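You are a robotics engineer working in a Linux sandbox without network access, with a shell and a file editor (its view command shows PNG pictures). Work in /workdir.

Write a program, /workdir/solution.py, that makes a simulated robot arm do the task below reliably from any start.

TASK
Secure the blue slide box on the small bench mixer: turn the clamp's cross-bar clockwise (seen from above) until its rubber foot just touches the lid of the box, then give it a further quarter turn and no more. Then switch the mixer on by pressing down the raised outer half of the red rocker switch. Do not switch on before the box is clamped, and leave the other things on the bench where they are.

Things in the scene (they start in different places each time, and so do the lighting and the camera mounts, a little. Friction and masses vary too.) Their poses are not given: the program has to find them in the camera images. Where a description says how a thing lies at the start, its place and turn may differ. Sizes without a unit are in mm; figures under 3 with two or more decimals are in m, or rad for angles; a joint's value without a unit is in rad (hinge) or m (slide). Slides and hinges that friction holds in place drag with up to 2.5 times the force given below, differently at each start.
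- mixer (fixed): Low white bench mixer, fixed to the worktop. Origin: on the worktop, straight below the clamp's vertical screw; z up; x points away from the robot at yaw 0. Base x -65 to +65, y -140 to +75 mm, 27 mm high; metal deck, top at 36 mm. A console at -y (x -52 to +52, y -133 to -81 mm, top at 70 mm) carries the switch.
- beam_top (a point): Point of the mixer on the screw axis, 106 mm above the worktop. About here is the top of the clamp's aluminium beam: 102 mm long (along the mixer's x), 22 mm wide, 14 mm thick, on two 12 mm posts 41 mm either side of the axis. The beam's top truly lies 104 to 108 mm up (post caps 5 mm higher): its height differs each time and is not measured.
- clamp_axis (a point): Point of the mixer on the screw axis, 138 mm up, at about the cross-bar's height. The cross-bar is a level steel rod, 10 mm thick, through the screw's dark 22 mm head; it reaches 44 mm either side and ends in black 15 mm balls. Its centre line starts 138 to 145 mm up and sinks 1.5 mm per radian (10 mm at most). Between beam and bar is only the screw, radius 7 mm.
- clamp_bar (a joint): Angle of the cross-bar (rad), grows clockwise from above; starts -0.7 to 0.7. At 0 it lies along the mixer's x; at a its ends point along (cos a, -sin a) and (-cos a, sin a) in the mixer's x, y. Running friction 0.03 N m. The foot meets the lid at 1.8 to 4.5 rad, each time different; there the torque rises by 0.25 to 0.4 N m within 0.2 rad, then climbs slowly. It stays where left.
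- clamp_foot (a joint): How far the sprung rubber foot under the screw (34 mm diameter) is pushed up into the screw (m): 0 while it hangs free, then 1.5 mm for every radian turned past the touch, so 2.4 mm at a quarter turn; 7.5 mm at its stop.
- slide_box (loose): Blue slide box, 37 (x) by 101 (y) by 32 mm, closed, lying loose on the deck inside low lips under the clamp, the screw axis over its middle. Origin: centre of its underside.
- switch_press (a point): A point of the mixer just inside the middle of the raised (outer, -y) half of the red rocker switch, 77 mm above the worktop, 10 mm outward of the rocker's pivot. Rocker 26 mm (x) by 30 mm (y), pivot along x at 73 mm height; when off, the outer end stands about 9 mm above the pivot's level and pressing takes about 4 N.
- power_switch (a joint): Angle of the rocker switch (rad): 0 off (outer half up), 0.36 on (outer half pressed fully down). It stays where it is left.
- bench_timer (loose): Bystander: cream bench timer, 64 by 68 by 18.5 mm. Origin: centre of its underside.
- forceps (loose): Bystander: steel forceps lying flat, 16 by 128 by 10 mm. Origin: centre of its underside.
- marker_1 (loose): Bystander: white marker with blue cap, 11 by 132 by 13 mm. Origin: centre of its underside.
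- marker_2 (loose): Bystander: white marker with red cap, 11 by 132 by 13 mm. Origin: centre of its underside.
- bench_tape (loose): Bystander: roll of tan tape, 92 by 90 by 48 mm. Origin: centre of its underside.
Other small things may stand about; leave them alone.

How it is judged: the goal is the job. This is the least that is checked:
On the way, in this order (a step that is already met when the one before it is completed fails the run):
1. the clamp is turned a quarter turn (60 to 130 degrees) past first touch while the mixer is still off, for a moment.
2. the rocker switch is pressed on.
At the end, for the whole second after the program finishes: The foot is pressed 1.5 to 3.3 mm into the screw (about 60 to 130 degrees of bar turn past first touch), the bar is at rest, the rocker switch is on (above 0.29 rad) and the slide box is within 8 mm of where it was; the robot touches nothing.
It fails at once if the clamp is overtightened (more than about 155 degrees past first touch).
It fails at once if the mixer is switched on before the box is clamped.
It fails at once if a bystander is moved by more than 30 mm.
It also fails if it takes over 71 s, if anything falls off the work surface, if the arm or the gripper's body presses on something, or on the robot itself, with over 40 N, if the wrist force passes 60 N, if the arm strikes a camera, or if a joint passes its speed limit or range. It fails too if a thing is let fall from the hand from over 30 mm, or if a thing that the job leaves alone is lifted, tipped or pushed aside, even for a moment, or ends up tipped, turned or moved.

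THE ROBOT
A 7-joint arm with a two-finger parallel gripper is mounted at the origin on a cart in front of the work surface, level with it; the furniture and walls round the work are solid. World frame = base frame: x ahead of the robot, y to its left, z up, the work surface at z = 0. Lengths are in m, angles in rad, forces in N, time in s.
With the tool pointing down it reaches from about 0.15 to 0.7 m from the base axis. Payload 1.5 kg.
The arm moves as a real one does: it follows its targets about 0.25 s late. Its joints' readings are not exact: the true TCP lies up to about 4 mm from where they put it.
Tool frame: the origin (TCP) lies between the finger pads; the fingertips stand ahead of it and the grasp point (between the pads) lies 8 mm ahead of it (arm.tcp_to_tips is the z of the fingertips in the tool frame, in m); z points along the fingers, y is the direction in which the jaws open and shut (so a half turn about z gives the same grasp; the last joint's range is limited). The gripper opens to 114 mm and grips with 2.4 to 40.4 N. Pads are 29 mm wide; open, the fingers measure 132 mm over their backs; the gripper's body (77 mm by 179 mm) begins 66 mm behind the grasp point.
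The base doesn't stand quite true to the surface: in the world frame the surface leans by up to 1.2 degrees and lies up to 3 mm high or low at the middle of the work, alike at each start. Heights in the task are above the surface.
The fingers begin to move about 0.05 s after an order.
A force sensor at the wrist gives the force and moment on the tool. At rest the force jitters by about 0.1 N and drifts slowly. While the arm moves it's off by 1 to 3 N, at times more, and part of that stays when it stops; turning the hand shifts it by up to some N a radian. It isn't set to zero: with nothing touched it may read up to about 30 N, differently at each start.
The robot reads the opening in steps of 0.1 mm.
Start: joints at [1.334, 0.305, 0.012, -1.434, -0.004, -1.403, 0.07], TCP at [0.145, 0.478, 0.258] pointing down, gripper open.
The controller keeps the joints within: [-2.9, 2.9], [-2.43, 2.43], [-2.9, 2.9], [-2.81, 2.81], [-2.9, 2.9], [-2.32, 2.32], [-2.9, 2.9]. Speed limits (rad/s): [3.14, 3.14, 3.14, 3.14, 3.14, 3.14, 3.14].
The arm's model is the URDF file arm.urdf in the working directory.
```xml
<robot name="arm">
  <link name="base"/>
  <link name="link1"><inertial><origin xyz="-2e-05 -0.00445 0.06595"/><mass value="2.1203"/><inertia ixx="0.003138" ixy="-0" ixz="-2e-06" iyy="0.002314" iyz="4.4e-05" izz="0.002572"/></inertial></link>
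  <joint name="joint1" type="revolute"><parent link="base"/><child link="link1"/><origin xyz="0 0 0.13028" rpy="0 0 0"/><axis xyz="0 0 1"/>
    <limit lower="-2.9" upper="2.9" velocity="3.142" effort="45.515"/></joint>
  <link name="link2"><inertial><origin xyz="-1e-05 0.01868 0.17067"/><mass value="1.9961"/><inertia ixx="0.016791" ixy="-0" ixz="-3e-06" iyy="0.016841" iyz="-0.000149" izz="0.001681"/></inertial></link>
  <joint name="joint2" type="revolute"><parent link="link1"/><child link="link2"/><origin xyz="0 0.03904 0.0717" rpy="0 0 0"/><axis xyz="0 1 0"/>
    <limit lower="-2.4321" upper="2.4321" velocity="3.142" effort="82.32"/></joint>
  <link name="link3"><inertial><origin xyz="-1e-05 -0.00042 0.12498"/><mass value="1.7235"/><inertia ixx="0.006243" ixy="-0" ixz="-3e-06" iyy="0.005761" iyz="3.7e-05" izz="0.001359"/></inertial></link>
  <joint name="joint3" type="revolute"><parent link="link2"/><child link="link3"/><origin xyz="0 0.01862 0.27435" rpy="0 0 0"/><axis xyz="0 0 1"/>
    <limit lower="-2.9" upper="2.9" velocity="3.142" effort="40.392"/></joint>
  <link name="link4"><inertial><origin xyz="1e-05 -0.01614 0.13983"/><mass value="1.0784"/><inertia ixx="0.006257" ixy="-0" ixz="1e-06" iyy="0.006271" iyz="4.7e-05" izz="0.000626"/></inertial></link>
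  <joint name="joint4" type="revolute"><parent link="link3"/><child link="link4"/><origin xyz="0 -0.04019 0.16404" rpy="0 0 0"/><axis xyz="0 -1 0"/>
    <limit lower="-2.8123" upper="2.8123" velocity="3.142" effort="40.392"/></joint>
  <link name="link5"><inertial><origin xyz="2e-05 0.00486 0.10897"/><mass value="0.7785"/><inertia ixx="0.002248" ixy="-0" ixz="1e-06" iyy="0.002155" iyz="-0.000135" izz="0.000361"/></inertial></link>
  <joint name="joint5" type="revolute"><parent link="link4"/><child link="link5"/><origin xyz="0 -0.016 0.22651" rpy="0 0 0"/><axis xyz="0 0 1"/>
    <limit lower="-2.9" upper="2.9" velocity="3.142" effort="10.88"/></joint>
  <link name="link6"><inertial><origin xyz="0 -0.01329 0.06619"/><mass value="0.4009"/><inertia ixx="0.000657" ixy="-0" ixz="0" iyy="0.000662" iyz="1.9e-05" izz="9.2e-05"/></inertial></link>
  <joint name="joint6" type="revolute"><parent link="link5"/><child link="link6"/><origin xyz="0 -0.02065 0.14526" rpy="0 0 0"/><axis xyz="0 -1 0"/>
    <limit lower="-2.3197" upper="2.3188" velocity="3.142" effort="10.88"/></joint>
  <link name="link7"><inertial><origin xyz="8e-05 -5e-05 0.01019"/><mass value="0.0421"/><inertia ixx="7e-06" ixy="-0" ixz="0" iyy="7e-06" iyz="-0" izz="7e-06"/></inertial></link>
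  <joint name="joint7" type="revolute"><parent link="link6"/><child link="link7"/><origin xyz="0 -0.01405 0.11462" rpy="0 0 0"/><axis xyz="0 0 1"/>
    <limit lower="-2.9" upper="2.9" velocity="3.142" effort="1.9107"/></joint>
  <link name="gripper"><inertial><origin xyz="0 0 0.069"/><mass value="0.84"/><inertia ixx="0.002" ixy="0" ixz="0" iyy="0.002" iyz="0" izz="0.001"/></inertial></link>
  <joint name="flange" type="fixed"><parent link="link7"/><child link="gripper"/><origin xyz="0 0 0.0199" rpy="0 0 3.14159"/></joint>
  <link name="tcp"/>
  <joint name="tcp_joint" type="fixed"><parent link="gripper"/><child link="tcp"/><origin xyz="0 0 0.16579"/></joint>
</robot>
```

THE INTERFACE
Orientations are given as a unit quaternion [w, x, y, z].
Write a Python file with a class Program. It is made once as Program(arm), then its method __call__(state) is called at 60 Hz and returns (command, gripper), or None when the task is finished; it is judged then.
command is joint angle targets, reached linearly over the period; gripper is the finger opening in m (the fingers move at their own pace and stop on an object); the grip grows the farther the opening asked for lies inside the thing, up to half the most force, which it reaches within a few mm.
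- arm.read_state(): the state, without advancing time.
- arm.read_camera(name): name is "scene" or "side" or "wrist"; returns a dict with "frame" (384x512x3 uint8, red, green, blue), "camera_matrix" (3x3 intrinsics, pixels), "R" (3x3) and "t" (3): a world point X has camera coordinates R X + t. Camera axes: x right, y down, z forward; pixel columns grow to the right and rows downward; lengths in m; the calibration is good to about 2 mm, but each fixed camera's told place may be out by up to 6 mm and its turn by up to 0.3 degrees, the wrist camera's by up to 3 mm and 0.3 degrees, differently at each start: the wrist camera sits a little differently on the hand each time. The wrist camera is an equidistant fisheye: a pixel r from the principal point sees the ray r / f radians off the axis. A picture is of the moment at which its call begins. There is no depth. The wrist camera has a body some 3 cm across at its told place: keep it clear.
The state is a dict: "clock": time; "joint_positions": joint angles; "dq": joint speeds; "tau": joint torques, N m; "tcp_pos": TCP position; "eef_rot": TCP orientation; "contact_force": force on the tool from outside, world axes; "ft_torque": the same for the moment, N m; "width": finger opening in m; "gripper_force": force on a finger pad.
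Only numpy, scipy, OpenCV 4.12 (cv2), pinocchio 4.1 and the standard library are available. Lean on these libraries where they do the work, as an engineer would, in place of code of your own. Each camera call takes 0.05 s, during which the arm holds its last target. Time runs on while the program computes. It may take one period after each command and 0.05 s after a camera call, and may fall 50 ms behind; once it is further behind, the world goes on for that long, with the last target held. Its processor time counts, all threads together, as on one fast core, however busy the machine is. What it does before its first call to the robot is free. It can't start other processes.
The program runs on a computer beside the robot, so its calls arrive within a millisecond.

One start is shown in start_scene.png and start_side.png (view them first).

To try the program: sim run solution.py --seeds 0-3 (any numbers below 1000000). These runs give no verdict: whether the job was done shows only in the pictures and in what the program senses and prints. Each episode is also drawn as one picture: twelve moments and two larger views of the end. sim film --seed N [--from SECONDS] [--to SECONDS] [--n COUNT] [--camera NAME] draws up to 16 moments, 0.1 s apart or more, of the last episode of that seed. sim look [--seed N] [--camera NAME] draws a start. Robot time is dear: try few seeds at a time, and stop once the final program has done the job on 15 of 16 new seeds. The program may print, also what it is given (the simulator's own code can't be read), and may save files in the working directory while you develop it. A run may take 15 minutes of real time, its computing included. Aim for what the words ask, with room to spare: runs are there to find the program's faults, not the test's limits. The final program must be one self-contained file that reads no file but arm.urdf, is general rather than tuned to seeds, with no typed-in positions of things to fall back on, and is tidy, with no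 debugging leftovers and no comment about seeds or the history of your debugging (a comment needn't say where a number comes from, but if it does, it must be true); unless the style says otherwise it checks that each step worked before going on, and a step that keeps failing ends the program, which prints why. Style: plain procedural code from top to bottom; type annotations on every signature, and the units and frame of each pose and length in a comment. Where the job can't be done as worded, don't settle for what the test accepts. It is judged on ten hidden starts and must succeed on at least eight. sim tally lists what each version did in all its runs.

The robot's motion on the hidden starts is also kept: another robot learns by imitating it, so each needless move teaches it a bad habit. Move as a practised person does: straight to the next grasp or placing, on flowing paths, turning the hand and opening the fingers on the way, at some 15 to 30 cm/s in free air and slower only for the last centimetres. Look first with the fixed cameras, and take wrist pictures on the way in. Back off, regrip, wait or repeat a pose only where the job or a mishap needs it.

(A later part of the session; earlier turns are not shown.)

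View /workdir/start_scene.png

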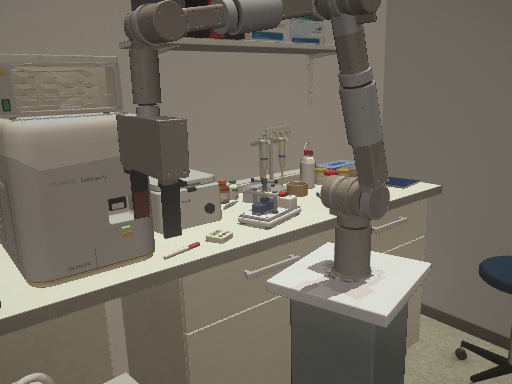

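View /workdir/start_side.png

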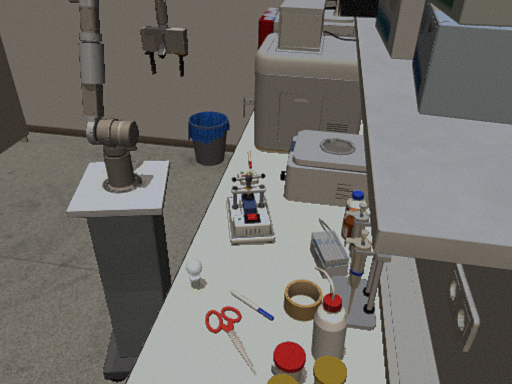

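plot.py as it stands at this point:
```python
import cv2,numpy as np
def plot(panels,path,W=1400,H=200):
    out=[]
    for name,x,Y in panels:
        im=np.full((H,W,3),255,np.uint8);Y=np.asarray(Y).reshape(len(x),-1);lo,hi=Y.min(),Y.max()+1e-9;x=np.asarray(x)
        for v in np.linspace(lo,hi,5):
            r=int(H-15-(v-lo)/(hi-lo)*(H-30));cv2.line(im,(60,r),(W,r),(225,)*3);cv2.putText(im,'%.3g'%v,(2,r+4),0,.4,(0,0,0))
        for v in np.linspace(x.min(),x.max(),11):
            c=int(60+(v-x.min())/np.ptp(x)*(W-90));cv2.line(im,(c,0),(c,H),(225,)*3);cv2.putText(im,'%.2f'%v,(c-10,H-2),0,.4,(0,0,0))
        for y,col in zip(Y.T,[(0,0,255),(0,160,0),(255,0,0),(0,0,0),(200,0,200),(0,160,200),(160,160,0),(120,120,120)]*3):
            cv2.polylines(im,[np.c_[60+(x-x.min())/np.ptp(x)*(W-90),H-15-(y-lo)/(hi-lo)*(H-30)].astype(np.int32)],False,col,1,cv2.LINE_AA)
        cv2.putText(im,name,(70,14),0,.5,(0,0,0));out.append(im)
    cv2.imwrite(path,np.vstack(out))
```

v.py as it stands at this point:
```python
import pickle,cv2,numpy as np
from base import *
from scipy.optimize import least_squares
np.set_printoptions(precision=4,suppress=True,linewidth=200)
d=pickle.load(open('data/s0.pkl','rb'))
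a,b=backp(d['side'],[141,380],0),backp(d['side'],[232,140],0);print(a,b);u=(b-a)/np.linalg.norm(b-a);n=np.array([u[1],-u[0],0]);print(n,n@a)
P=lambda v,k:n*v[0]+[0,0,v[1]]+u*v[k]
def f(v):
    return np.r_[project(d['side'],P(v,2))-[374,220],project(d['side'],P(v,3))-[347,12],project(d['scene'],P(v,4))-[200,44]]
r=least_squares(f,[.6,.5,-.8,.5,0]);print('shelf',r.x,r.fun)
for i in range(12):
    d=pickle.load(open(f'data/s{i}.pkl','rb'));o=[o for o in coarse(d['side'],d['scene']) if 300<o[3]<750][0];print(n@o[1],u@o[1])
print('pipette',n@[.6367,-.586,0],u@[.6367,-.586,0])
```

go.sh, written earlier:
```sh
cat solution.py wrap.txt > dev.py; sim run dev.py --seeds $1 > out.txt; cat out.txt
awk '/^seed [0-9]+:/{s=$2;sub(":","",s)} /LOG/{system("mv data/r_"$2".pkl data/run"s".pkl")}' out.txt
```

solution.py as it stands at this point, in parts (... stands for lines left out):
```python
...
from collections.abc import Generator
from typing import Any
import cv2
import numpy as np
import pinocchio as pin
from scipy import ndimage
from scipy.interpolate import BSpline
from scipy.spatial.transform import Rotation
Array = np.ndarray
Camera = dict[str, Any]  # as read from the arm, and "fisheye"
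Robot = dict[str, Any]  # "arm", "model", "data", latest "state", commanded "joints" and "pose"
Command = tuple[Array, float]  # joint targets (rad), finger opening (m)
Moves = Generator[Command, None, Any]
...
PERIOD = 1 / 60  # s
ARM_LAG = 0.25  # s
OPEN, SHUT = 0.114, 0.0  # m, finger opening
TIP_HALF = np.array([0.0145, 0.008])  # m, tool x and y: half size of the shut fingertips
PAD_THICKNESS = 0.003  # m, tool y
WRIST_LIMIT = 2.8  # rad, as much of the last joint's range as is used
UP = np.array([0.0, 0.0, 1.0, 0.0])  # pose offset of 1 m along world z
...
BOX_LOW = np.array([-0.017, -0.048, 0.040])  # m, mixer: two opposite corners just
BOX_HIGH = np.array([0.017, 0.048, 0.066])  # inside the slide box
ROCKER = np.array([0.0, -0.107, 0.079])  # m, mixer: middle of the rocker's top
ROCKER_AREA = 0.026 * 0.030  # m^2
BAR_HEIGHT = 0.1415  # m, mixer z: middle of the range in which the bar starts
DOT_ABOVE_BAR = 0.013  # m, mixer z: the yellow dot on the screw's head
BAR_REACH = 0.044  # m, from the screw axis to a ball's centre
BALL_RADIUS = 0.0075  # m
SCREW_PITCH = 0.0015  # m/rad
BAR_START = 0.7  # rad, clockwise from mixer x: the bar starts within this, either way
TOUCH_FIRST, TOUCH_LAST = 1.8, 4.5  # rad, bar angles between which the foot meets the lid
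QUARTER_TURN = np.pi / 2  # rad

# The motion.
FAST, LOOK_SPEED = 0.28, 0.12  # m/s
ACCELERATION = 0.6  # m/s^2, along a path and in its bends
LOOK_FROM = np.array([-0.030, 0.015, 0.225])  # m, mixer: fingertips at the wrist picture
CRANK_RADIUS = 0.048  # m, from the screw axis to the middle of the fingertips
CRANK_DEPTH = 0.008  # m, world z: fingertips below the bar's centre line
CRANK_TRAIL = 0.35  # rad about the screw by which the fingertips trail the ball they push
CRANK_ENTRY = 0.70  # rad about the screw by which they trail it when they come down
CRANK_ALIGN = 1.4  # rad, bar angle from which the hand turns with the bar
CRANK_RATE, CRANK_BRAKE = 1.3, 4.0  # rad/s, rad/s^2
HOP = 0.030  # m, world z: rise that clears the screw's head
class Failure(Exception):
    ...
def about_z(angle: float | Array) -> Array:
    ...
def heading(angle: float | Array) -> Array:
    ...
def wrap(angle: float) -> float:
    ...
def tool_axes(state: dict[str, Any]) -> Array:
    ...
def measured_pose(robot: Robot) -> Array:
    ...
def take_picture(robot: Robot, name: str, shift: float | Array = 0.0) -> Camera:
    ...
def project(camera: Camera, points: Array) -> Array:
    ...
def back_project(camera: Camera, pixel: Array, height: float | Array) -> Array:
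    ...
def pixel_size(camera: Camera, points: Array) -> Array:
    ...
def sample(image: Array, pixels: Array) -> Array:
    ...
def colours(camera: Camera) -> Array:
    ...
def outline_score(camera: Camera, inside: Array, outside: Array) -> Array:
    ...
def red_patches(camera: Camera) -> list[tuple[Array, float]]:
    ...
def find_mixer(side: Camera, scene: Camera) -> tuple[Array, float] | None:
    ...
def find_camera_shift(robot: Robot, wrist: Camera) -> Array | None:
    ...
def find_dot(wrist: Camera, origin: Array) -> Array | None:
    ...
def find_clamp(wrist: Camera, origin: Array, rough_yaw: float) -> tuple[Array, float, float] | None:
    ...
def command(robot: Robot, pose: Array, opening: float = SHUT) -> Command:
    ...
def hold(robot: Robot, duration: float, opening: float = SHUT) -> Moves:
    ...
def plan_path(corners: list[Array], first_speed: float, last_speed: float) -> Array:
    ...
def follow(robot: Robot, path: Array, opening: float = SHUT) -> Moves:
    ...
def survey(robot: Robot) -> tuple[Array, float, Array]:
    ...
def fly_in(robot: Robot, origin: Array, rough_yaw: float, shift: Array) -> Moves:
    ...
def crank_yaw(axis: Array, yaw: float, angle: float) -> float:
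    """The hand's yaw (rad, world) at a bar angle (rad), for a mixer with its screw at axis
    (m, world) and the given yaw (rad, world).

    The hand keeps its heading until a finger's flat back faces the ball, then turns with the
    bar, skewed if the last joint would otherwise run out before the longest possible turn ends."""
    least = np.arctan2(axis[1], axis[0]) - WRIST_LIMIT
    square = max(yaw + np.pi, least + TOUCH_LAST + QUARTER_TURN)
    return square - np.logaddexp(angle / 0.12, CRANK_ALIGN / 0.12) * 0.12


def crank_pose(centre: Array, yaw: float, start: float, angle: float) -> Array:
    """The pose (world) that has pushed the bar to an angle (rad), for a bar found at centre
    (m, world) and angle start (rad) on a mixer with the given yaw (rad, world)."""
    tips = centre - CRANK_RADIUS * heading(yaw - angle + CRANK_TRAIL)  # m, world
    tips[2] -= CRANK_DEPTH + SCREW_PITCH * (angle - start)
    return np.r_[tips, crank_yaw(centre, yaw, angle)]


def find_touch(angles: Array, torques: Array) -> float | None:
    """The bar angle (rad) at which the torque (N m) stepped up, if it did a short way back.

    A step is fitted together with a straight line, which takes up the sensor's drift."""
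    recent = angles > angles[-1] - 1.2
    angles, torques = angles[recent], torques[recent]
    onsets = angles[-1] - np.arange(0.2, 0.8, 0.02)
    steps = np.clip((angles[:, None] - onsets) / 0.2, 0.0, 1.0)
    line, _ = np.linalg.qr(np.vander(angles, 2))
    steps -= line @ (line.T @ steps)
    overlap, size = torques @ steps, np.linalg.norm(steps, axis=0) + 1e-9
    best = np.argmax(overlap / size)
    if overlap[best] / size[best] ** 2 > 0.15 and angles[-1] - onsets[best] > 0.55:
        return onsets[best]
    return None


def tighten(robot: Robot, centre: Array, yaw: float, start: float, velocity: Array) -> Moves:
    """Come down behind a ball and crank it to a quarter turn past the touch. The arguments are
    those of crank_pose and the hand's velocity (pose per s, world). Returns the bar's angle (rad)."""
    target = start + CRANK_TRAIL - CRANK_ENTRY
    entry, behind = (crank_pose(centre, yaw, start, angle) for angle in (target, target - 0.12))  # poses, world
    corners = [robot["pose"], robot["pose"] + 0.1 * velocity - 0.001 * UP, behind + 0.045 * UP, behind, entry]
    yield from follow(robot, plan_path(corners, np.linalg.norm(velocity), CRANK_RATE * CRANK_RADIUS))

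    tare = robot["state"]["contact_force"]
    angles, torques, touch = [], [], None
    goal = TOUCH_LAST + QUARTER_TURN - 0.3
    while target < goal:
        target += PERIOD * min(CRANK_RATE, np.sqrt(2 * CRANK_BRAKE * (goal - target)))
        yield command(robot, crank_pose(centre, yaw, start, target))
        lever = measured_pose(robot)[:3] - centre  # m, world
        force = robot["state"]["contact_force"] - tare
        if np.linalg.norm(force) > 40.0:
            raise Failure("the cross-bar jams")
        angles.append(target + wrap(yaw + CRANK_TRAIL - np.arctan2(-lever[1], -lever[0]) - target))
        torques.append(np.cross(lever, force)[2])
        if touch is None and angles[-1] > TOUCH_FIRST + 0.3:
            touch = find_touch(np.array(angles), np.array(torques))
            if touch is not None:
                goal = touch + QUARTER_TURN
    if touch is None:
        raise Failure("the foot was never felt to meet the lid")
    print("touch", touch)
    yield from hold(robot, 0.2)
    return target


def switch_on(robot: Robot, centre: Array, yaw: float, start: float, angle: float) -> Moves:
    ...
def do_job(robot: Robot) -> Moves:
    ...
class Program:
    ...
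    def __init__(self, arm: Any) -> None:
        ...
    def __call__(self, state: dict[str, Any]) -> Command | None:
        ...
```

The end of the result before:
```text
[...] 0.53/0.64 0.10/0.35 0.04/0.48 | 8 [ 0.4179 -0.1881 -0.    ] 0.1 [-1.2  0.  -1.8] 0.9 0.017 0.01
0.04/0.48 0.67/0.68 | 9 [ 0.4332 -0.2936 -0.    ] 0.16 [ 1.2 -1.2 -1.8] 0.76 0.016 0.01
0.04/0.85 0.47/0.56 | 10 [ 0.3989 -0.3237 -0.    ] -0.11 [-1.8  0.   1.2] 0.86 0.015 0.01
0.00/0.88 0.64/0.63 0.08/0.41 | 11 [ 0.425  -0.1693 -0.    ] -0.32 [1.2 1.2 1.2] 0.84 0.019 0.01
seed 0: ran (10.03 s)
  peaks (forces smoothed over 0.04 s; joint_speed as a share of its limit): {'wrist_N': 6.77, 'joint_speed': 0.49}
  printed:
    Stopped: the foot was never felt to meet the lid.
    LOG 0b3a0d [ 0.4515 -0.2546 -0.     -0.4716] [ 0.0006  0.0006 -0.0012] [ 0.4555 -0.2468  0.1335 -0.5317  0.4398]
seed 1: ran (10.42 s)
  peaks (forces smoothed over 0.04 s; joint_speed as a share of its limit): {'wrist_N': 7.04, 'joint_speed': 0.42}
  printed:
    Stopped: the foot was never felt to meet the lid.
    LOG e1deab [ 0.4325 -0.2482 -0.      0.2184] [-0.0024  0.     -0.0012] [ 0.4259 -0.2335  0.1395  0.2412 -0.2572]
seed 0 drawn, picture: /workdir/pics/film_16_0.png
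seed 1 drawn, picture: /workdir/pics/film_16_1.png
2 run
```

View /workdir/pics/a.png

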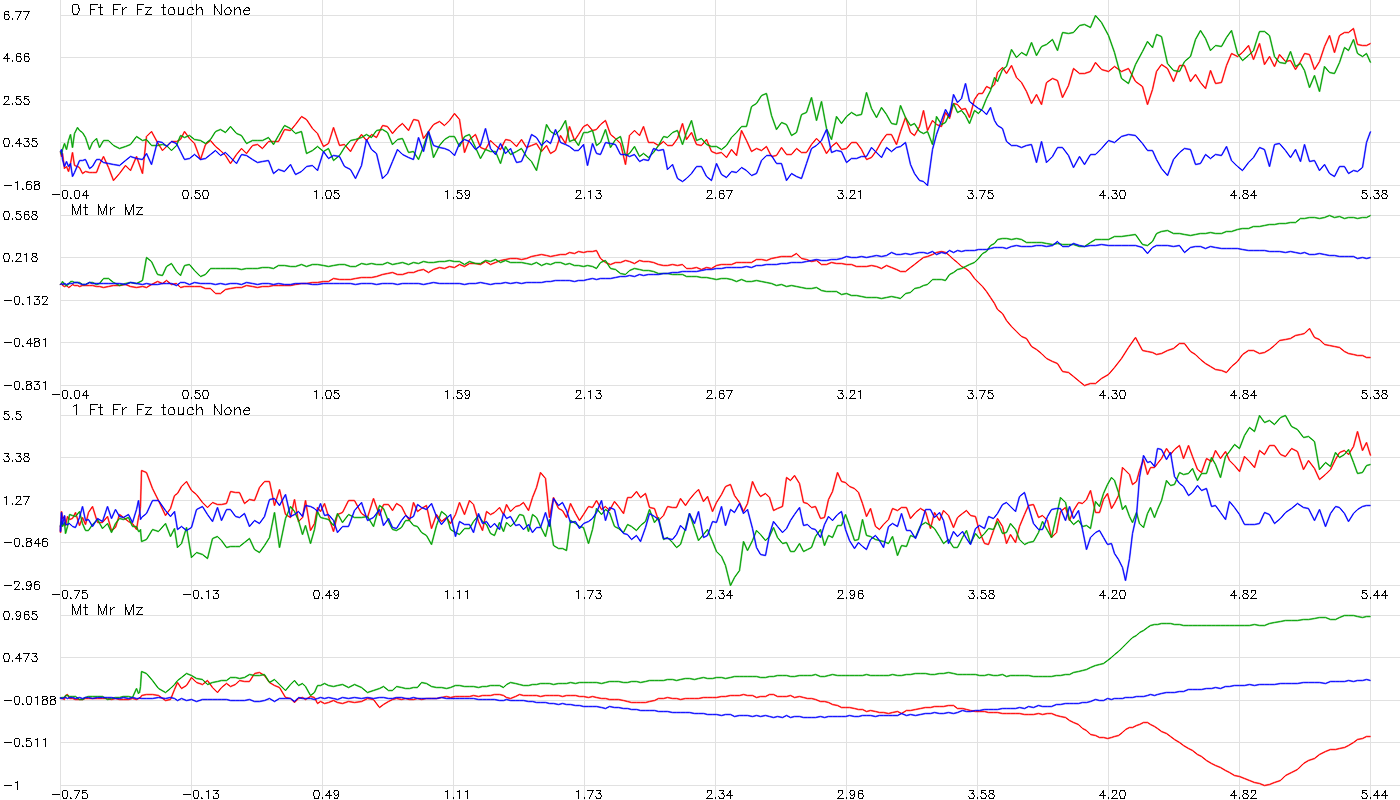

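```bash
cd /workdir; cat > v.py <<'E'
import pickle,sys,numpy as np,solution as S
from plot import plot
P=[]
for s in sys.argv[1:]:
    L=pickle.load(open(f'data/run{s}.pkl','rb'));r=dict(L['ret']);c,yaw,a0=r['find_clamp']
    log=[l for l in L['log'] if l['tag'] in('tighten','tighten/hold')];g=lambda k:np.array([l[k] for l in log])
    lv=g('tcp_pos')-c;a=np.unwrap(yaw+S.CRANK_TRAIL-np.arctan2(-lv[:,1],-lv[:,0]));F=g('contact_force');F-=F[:8].mean(0);M=g('ft_torque');M-=M[:8].mean(0)
    u=-S.heading(yaw-a);t=np.cross([0,0,1],u);d=lambda a,b:(a*b).sum(1)
    P+=[(f'{s} Ft, Mr/.17',a,np.c_[d(F,t),d(M,u)/.17]),('Fr,-Mt/.17',a,np.c_[d(F,u),-d(M,t)/.17]),('r-48, z, width',a,np.c_[np.hypot(*lv[:,:2].T)*1e3-48,(lv[:,2]-.011+.0015*(a-a0))*1e3,g('width')*1e3,np.gradient(a)*60])]
    print(g('gripper_force')[::20])
plot(P,'pics/a.png',H=230)
E
python v.py 0 1; sim film --seed 1 --from 4 --to 10 --n 12 --camera side
```

View /workdir/pics/a.png

View /workdir/pics/film_16_1.png

```text
[0.         0.         0.25684873 0.28310898 0.35017362 0.3628137
 0.35378429 0.38049152 0.38715226 0.68054041 2.38302313 2.86427446
 2.93664359 2.9294575 ]
[0.         0.         0.51429274 0.31594947 0.24239366 0.25868646
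 0.29610417 0.32608051 0.28784707 0.35237689 0.44080915 0.50618755
 1.14096019 2.43978739 3.20281193 2.83883572]
picture: /workdir/pics/part_0_1.png
```

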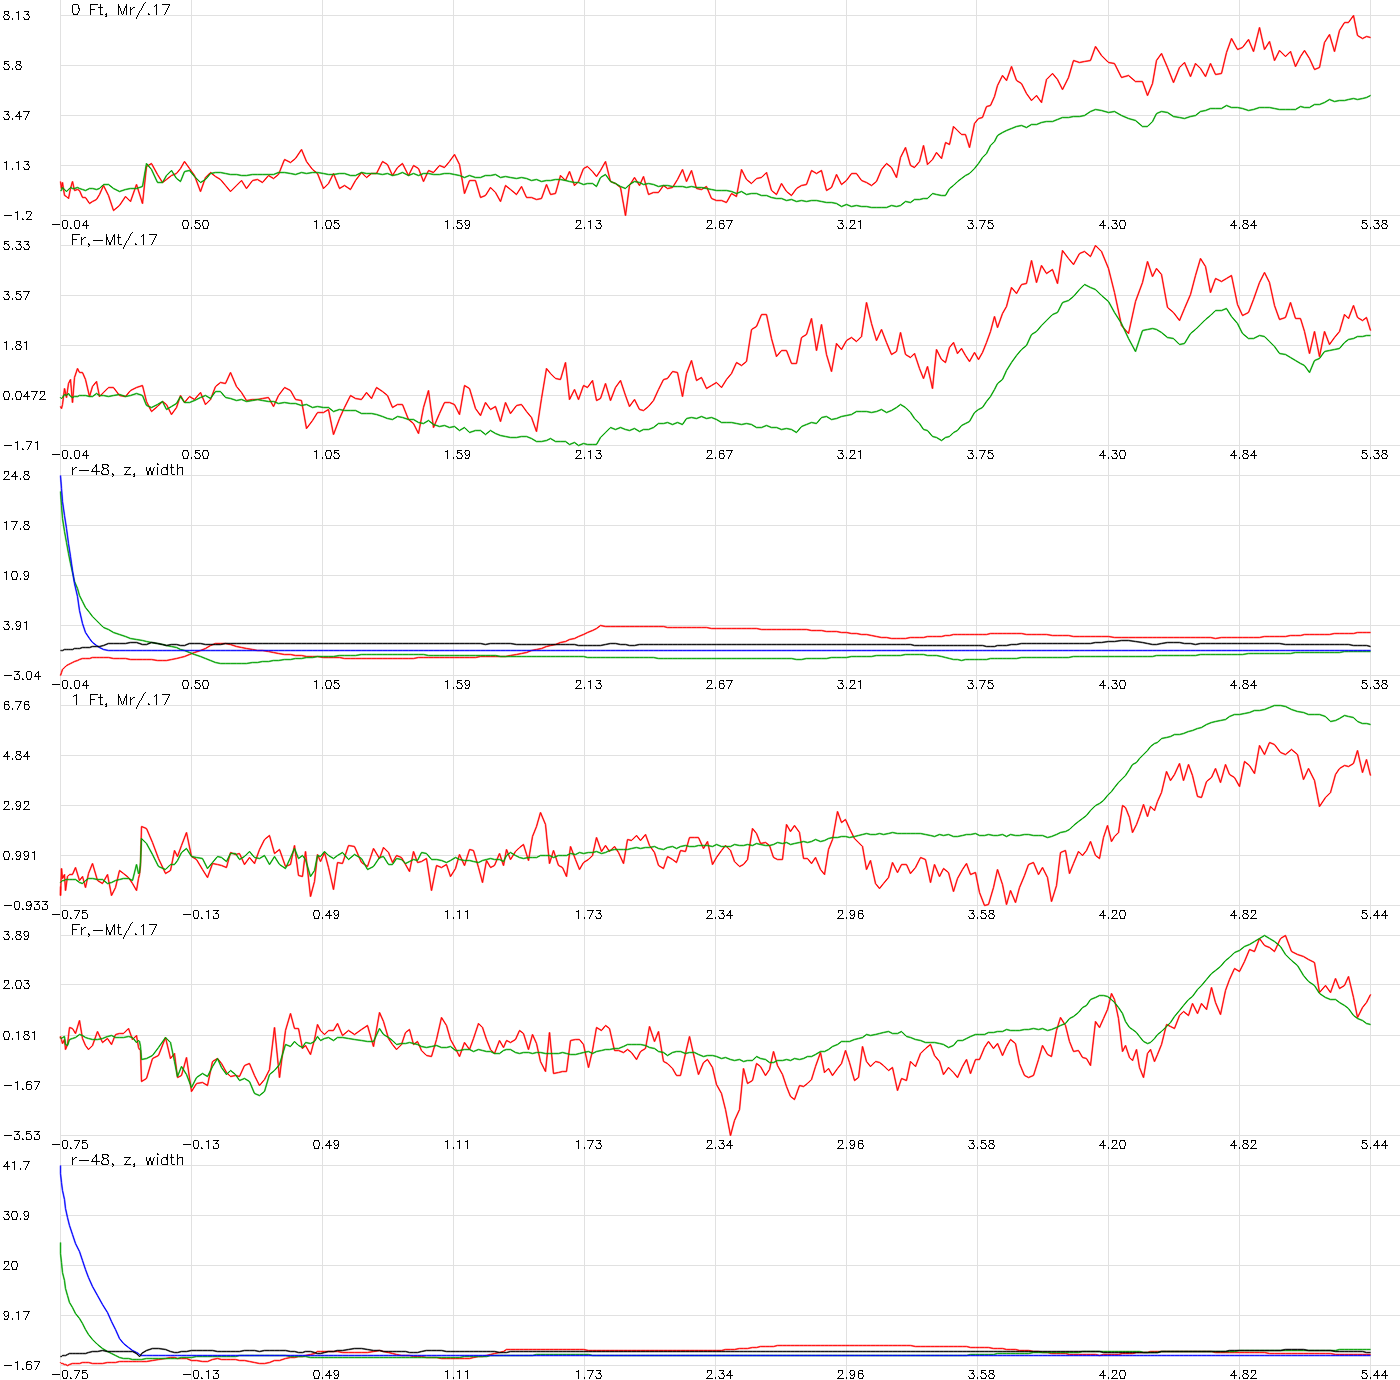

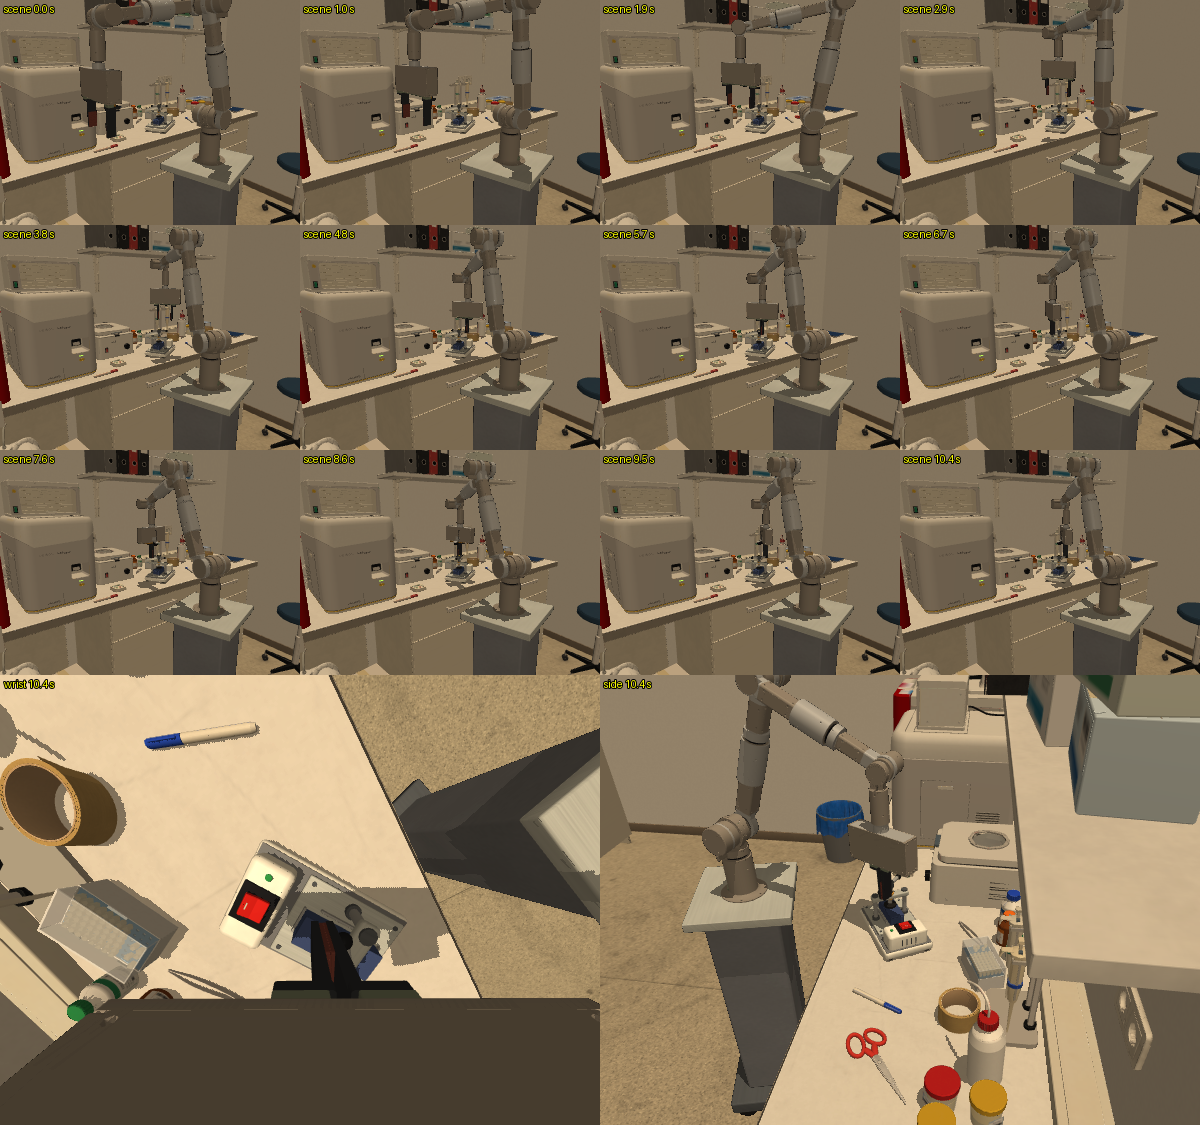

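```bash
cd /workdir; cat > v.py <<'E'
import pickle,sys,numpy as np,solution as S
from plot import plot
P=[]
for s in sys.argv[1:]:
    L=pickle.load(open(f'data/run{s}.pkl','rb'));r=dict(L['ret']);c,yaw,a0=r['find_clamp']
    log=[l for l in L['log'] if l['tag'] in('tighten','tighten/hold')];g=lambda k:np.array([l[k] for l in log])
    lv=g('tcp_pos')-c;a=np.unwrap(yaw+S.CRANK_TRAIL-np.arctan2(-lv[:,1],-lv[:,0]));F=g('contact_force');F-=F[:8].mean(0);M=g('ft_torque');M-=M[:8].mean(0)
    u=-S.heading(yaw-a);t=np.cross([0,0,1],u);d=lambda a,b:(a*b).sum(1)
    R=np.array([S.tool_axes(l) for l in log]);hy=S.wrap(np.arctan2(R[:,1,0],R[:,0,0])-(yaw+np.pi-a))
    k=a>1.5
    P+=[(f'{s} 2*grip, Mr/.17',a,np.c_[2*g('gripper_force'),d(M,u)/.17]),('r-48, z, rate, skew*10',a[k],np.c_[np.hypot(*lv[:,:2].T)*1e3-48,(lv[:,2]-.011+.0015*(a-a0))*1e3,np.gradient(a)*60,hy*10][k])]
plot(P,'pics/a.png',H=280)
E
python v.py 0 1;sim film --seed 1 --from 8.6 --to 10.1 --n 6 --camera wrist
```

View /workdir/pics/a.png

```text
picture: /workdir/pics/part_1_1.png
```

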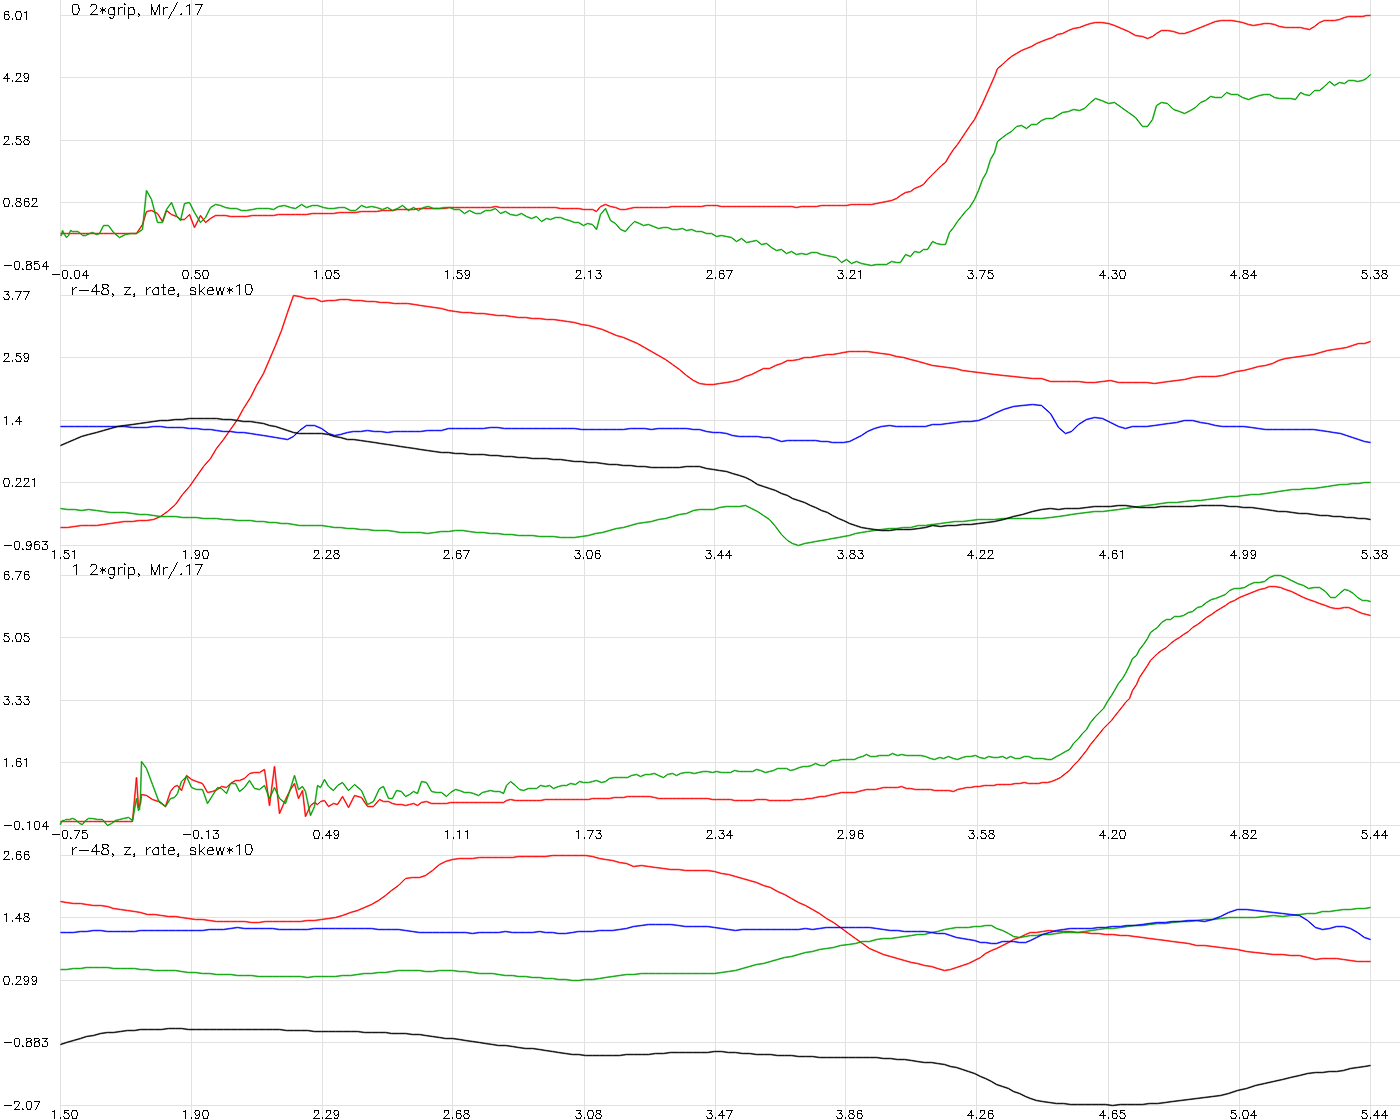

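```bash
cd /workdir; python - <<'E'
s=open('solution.py').read()
i=s.index('def find_touch');j=s.index('def tighten')
s=s[:i]+'''def find_touch(angles: Array, loads: Array) -> float | None:
    """The bar angle (rad) at which the load on the fingers (N) rose for good, if it has."""
    free = angles[loads < np.median(loads) + TOUCH_LOAD][-1]
    return free if free > TOUCH_FIRST - 0.4 and angles[-1] > free + 0.4 else None


'''+s[j:]
s=s.replace("HOP = ","TOUCH_LOAD = 1.0  # N\nHOP = ").replace("torques.append(np.cross(lever, force)[2])",'torques.append(robot["state"]["gripper_force"])').replace("QUARTER_TURN - 0.3","QUARTER_TURN")
open('solution.py','w').write(s)
E
cp wrap.txt wrap0.txt; cat >> wrap.txt <<'E'
CRANK_RATE=0.7
_P2=Program
class Program(_P2):
    n=0
    def __call__(s,st):
        s.n+=1
        if _L['log'] and s.n%12==0 and _L['log'][-1]['tag'].startswith(('tighten','switch')):
            s.robot['state']=st;take_picture(s.robot,'side')
        return _P2.__call__(s,st)
E
sh go.sh 1-2; cp wrap0.txt wrap.txt
cat > truth.py <<'E'
import pickle,sys,numpy as np,solution as S
from plot import plot
ring=S.heading(np.linspace(0,2*np.pi,12,endpoint=False))[:,:2]
def sc(cam,P):
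    px=S.project(cam,P)[...,None,:];return S.outline_score(cam,px+1.2*ring,px+3.8*ring)
def align(cam,c,yaw,a0):
    B=c+np.outer([1,-1],.044*S.heading(yaw-a0));g=np.linspace(-.018,.018,91);sh=np.stack(np.meshgrid(g,g,[0]),-1).reshape(-1,1,3)
    return sh[sc(cam,B+sh@cam['R']).mean(-1).argmax(),0]
def bar(cam,sh,c,yaw,a0,guess):
    A=guess+np.linspace(-.6,.6,121);C=c-np.outer(A-a0,[0,0,.0015]);h=.044*S.heading(yaw-A);cam=dict(cam,t=cam['t']+sh)
    s=sc(cam,C+h)+.5*sc(cam,C-h);return A[s.argmax()],s.max()
if __name__=='__main__':
  P=[]
  for s in sys.argv[1:]:
    L=pickle.load(open(f'data/run{s}.pkl','rb'));r=dict(L['ret']);c,yaw,a0=r['find_clamp']
    pics=[p for p in L['pics'] if p['name']=='side'];sh=align(pics[0],c,yaw,a0);print(sh)
    log=[l for l in L['log'] if l['tag'] in('tighten','tighten/hold')];g=lambda k:np.array([l[k] for l in log])
    lv=g('tcp_pos')-c;a=np.unwrap(yaw+S.CRANK_TRAIL-np.arctan2(-lv[:,1],-lv[:,0]));X=[]
    for p in pics[1:]:
        ah=np.interp(p['st']['clock'],g('clock'),a);b,q=bar(p,sh,c,yaw,a0,ah);X.append((ah,b-ah,q,p['st']['gripper_force']))
    X=np.array(X);print(X[-3:]);P+=[('bar-hand',X[:,0],X[:,1]),('score, load',X[:,0],X[:,2:])]
    log=[l for l in L['log'] if l['tag'].startswith(('switch','press','withdraw'))]
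    t=g('clock');P+=[('F',t,g('contact_force')-g('contact_force')[-1]),('z',t,np.minimum(95,1e3*np.c_[g('cmd')[:,2],g('tcp_pos')[:,2]-.019]))]
  plot(P,'pics/a.png')
E
python truth.py 1 2
```

View /workdir/pics/a.png

```text
seed 1: ran (27.03 s, 0.1 s of it while the program computed)
  peaks (forces smoothed over 0.04 s; joint_speed as a share of its limit): {'wrist_N': 17.91, 'joint_speed': 0.38}
  printed:
    touch 4.217765958985713
    LOG e1deab [ 0.4325 -0.2482 -0.      0.2184] [-0.0024  0.     -0.0012] [ 0.4259 -0.2335  0.1395  0.2412 -0.2572] [4.6247] [4.2178]
seed 2: ran (23.58 s)
  peaks (forces smoothed over 0.04 s; joint_speed as a share of its limit): {'wrist_N': 18.16, 'joint_speed': 0.29}
  printed:
    touch 2.7058157901767435
    LOG 584c38 [ 0.4799 -0.3358 -0.     -0.7116] [0.0006 0.0012 0.0006] [ 0.4769 -0.3318  0.1335 -0.7431 -0.1515] [3.1083] [2.7058]
seed 1 drawn, picture: /workdir/pics/film_18_1.png
seed 2 drawn, picture: /workdir/pics/film_18_2.png
2 run
[0.0068 0.0016 0.    ]
[[5.60723514 0.07       0.52114993 0.        ]
 [5.60723514 0.08       0.50904393 0.        ]
 [5.60723514 0.05       0.50183022 0.        ]]
[ 0.0004 -0.0076  0.    ]
[[ 4.02242728 -0.05        0.47277552  0.        ]
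 [ 4.02242728 -0.08        0.49780834  0.        ]
 [ 4.02242728 -0.11        0.50439954  0.        ]]
```

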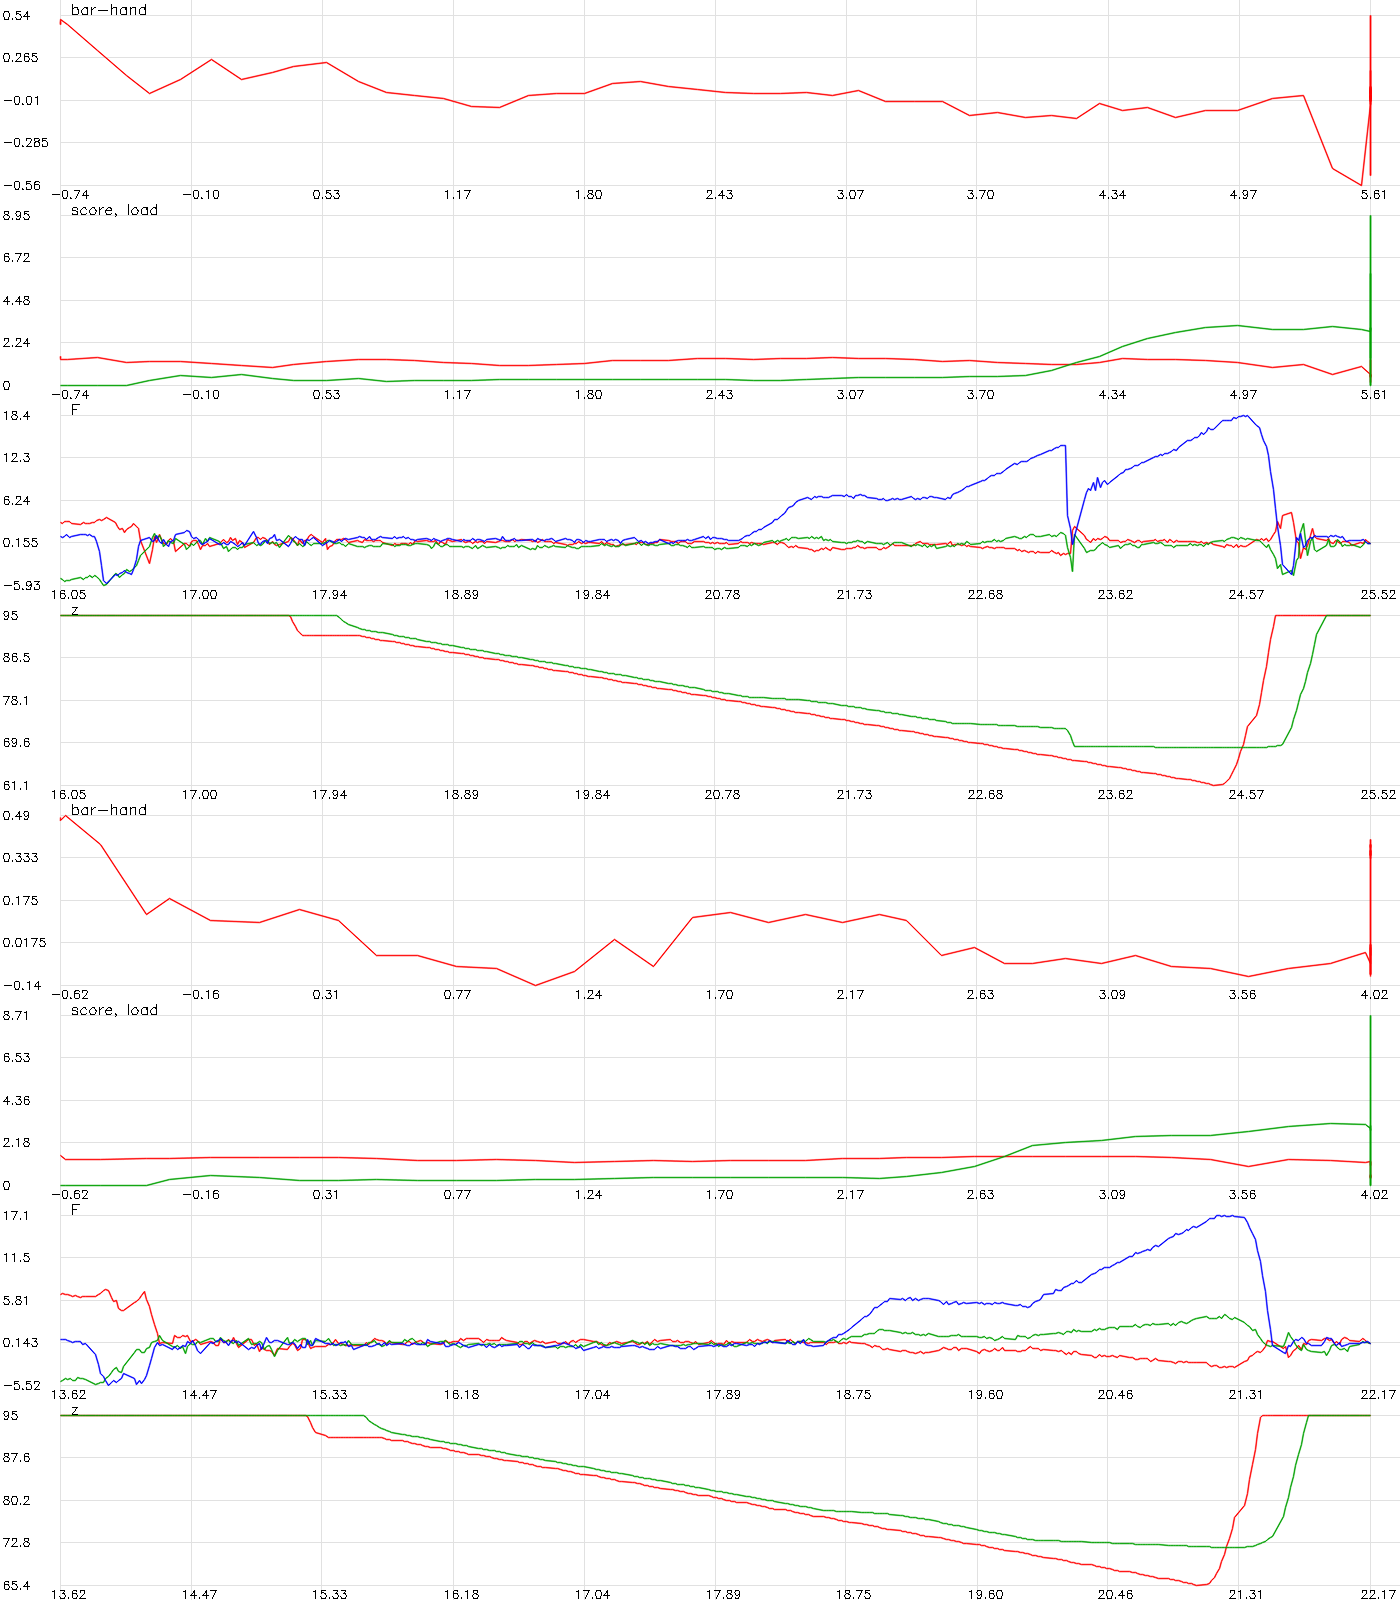

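```bash
cd /workdir; cat > pr.py <<'E'
import pickle,sys,numpy as np,solution as S,cv2
from plot import plot
P=[];T=[]
for s in sys.argv[1:]:
    L=pickle.load(open(f'data/run{s}.pkl','rb'));r=dict(L['ret']);c,yaw,a0=r['find_clamp']
    log=[l for l in L['log'] if l['tag'].startswith(('switch','press','withdraw'))];g=lambda k:np.array([l[k] for l in log]);t=g('clock')
    R=np.array([S.tool_axes(l) for l in log]);tips=g('tcp_pos')+.019*R[:,:,2];Rm=S.about_z(yaw)
    co=np.array([[x,y,0] for x in(-.0145,.0145) for y in(-.008,.008)]);C=((tips[:,None]+np.einsum('nij,kj->nki',R,co)-c*[1,1,0])@Rm-S.ROCKER)*1e3
    k=tips[:,2].argmin();print(C[k].round(1));j=C[k,:,1].argmax()
    P+=[('inner corner x,y,z',t,np.clip(C[:,j],-20,20)),('err xy',t,np.clip(((tips-g('cmd')[:,:3])@Rm)[:,:2]*1e3,-10,10)),('F',t,(g('contact_force')-g('contact_force')[-1])@Rm)]
    W=[p for p in L['pics'] if p['name']=='wrist'];Sd=[p for p in L['pics'] if p['name']=='side'];row=[]
    for p in (W[1],W[-1]):
        print([(((x-c*[1,1,0])@Rm*1e3).round(1),round(sh,2)) for x,sh in S.red_patches(p) if np.linalg.norm(x-c)<.15])
    for p,h in ((W[1],50),(W[-1],50),(Sd[0],20),(Sd[-1],20)):
        u=S.project(p,c*[1,1,0]+Rm@S.ROCKER);row.append(cv2.resize(cv2.getRectSubPix(p['frame'],(2*h,2*h),tuple(np.round(u)+.5)),(400,400),interpolation=cv2.INTER_CUBIC))
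    T.append(np.hstack(row))
plot(P,'pics/a.png');cv2.imwrite('pics/b.png',np.vstack(T)[...,::-1])
E
python pr.py 1 2
```

View /workdir/pics/a.png

View /workdir/pics/b.png

```text
[[ 17.4 -27.3 -10.4]
 [  9.7 -13.2 -10.5]
 [ -8.1 -41.1 -10.3]
 [-15.8 -27.1 -10.5]]
[(array([ -0., -99.,  79.]), np.float64(0.95))]
[(array([  -5.3, -106.8,   79. ]), np.float64(0.43)), (array([  23.4, -104.8,   79. ]), np.float64(0.41))]
[[ -2.7 -11.4  -7.1]
 [-14.9 -21.7  -7.1]
 [ 16.  -33.6  -7. ]
 [  3.8 -43.9  -7. ]]
[(array([   0., -100.,   79.]), np.float64(1.03))]
[(array([   5. , -108.5,   79. ]), np.float64(0.85)), (array([ -29.3, -117.2,   79. ]), np.float64(0.56))]
```

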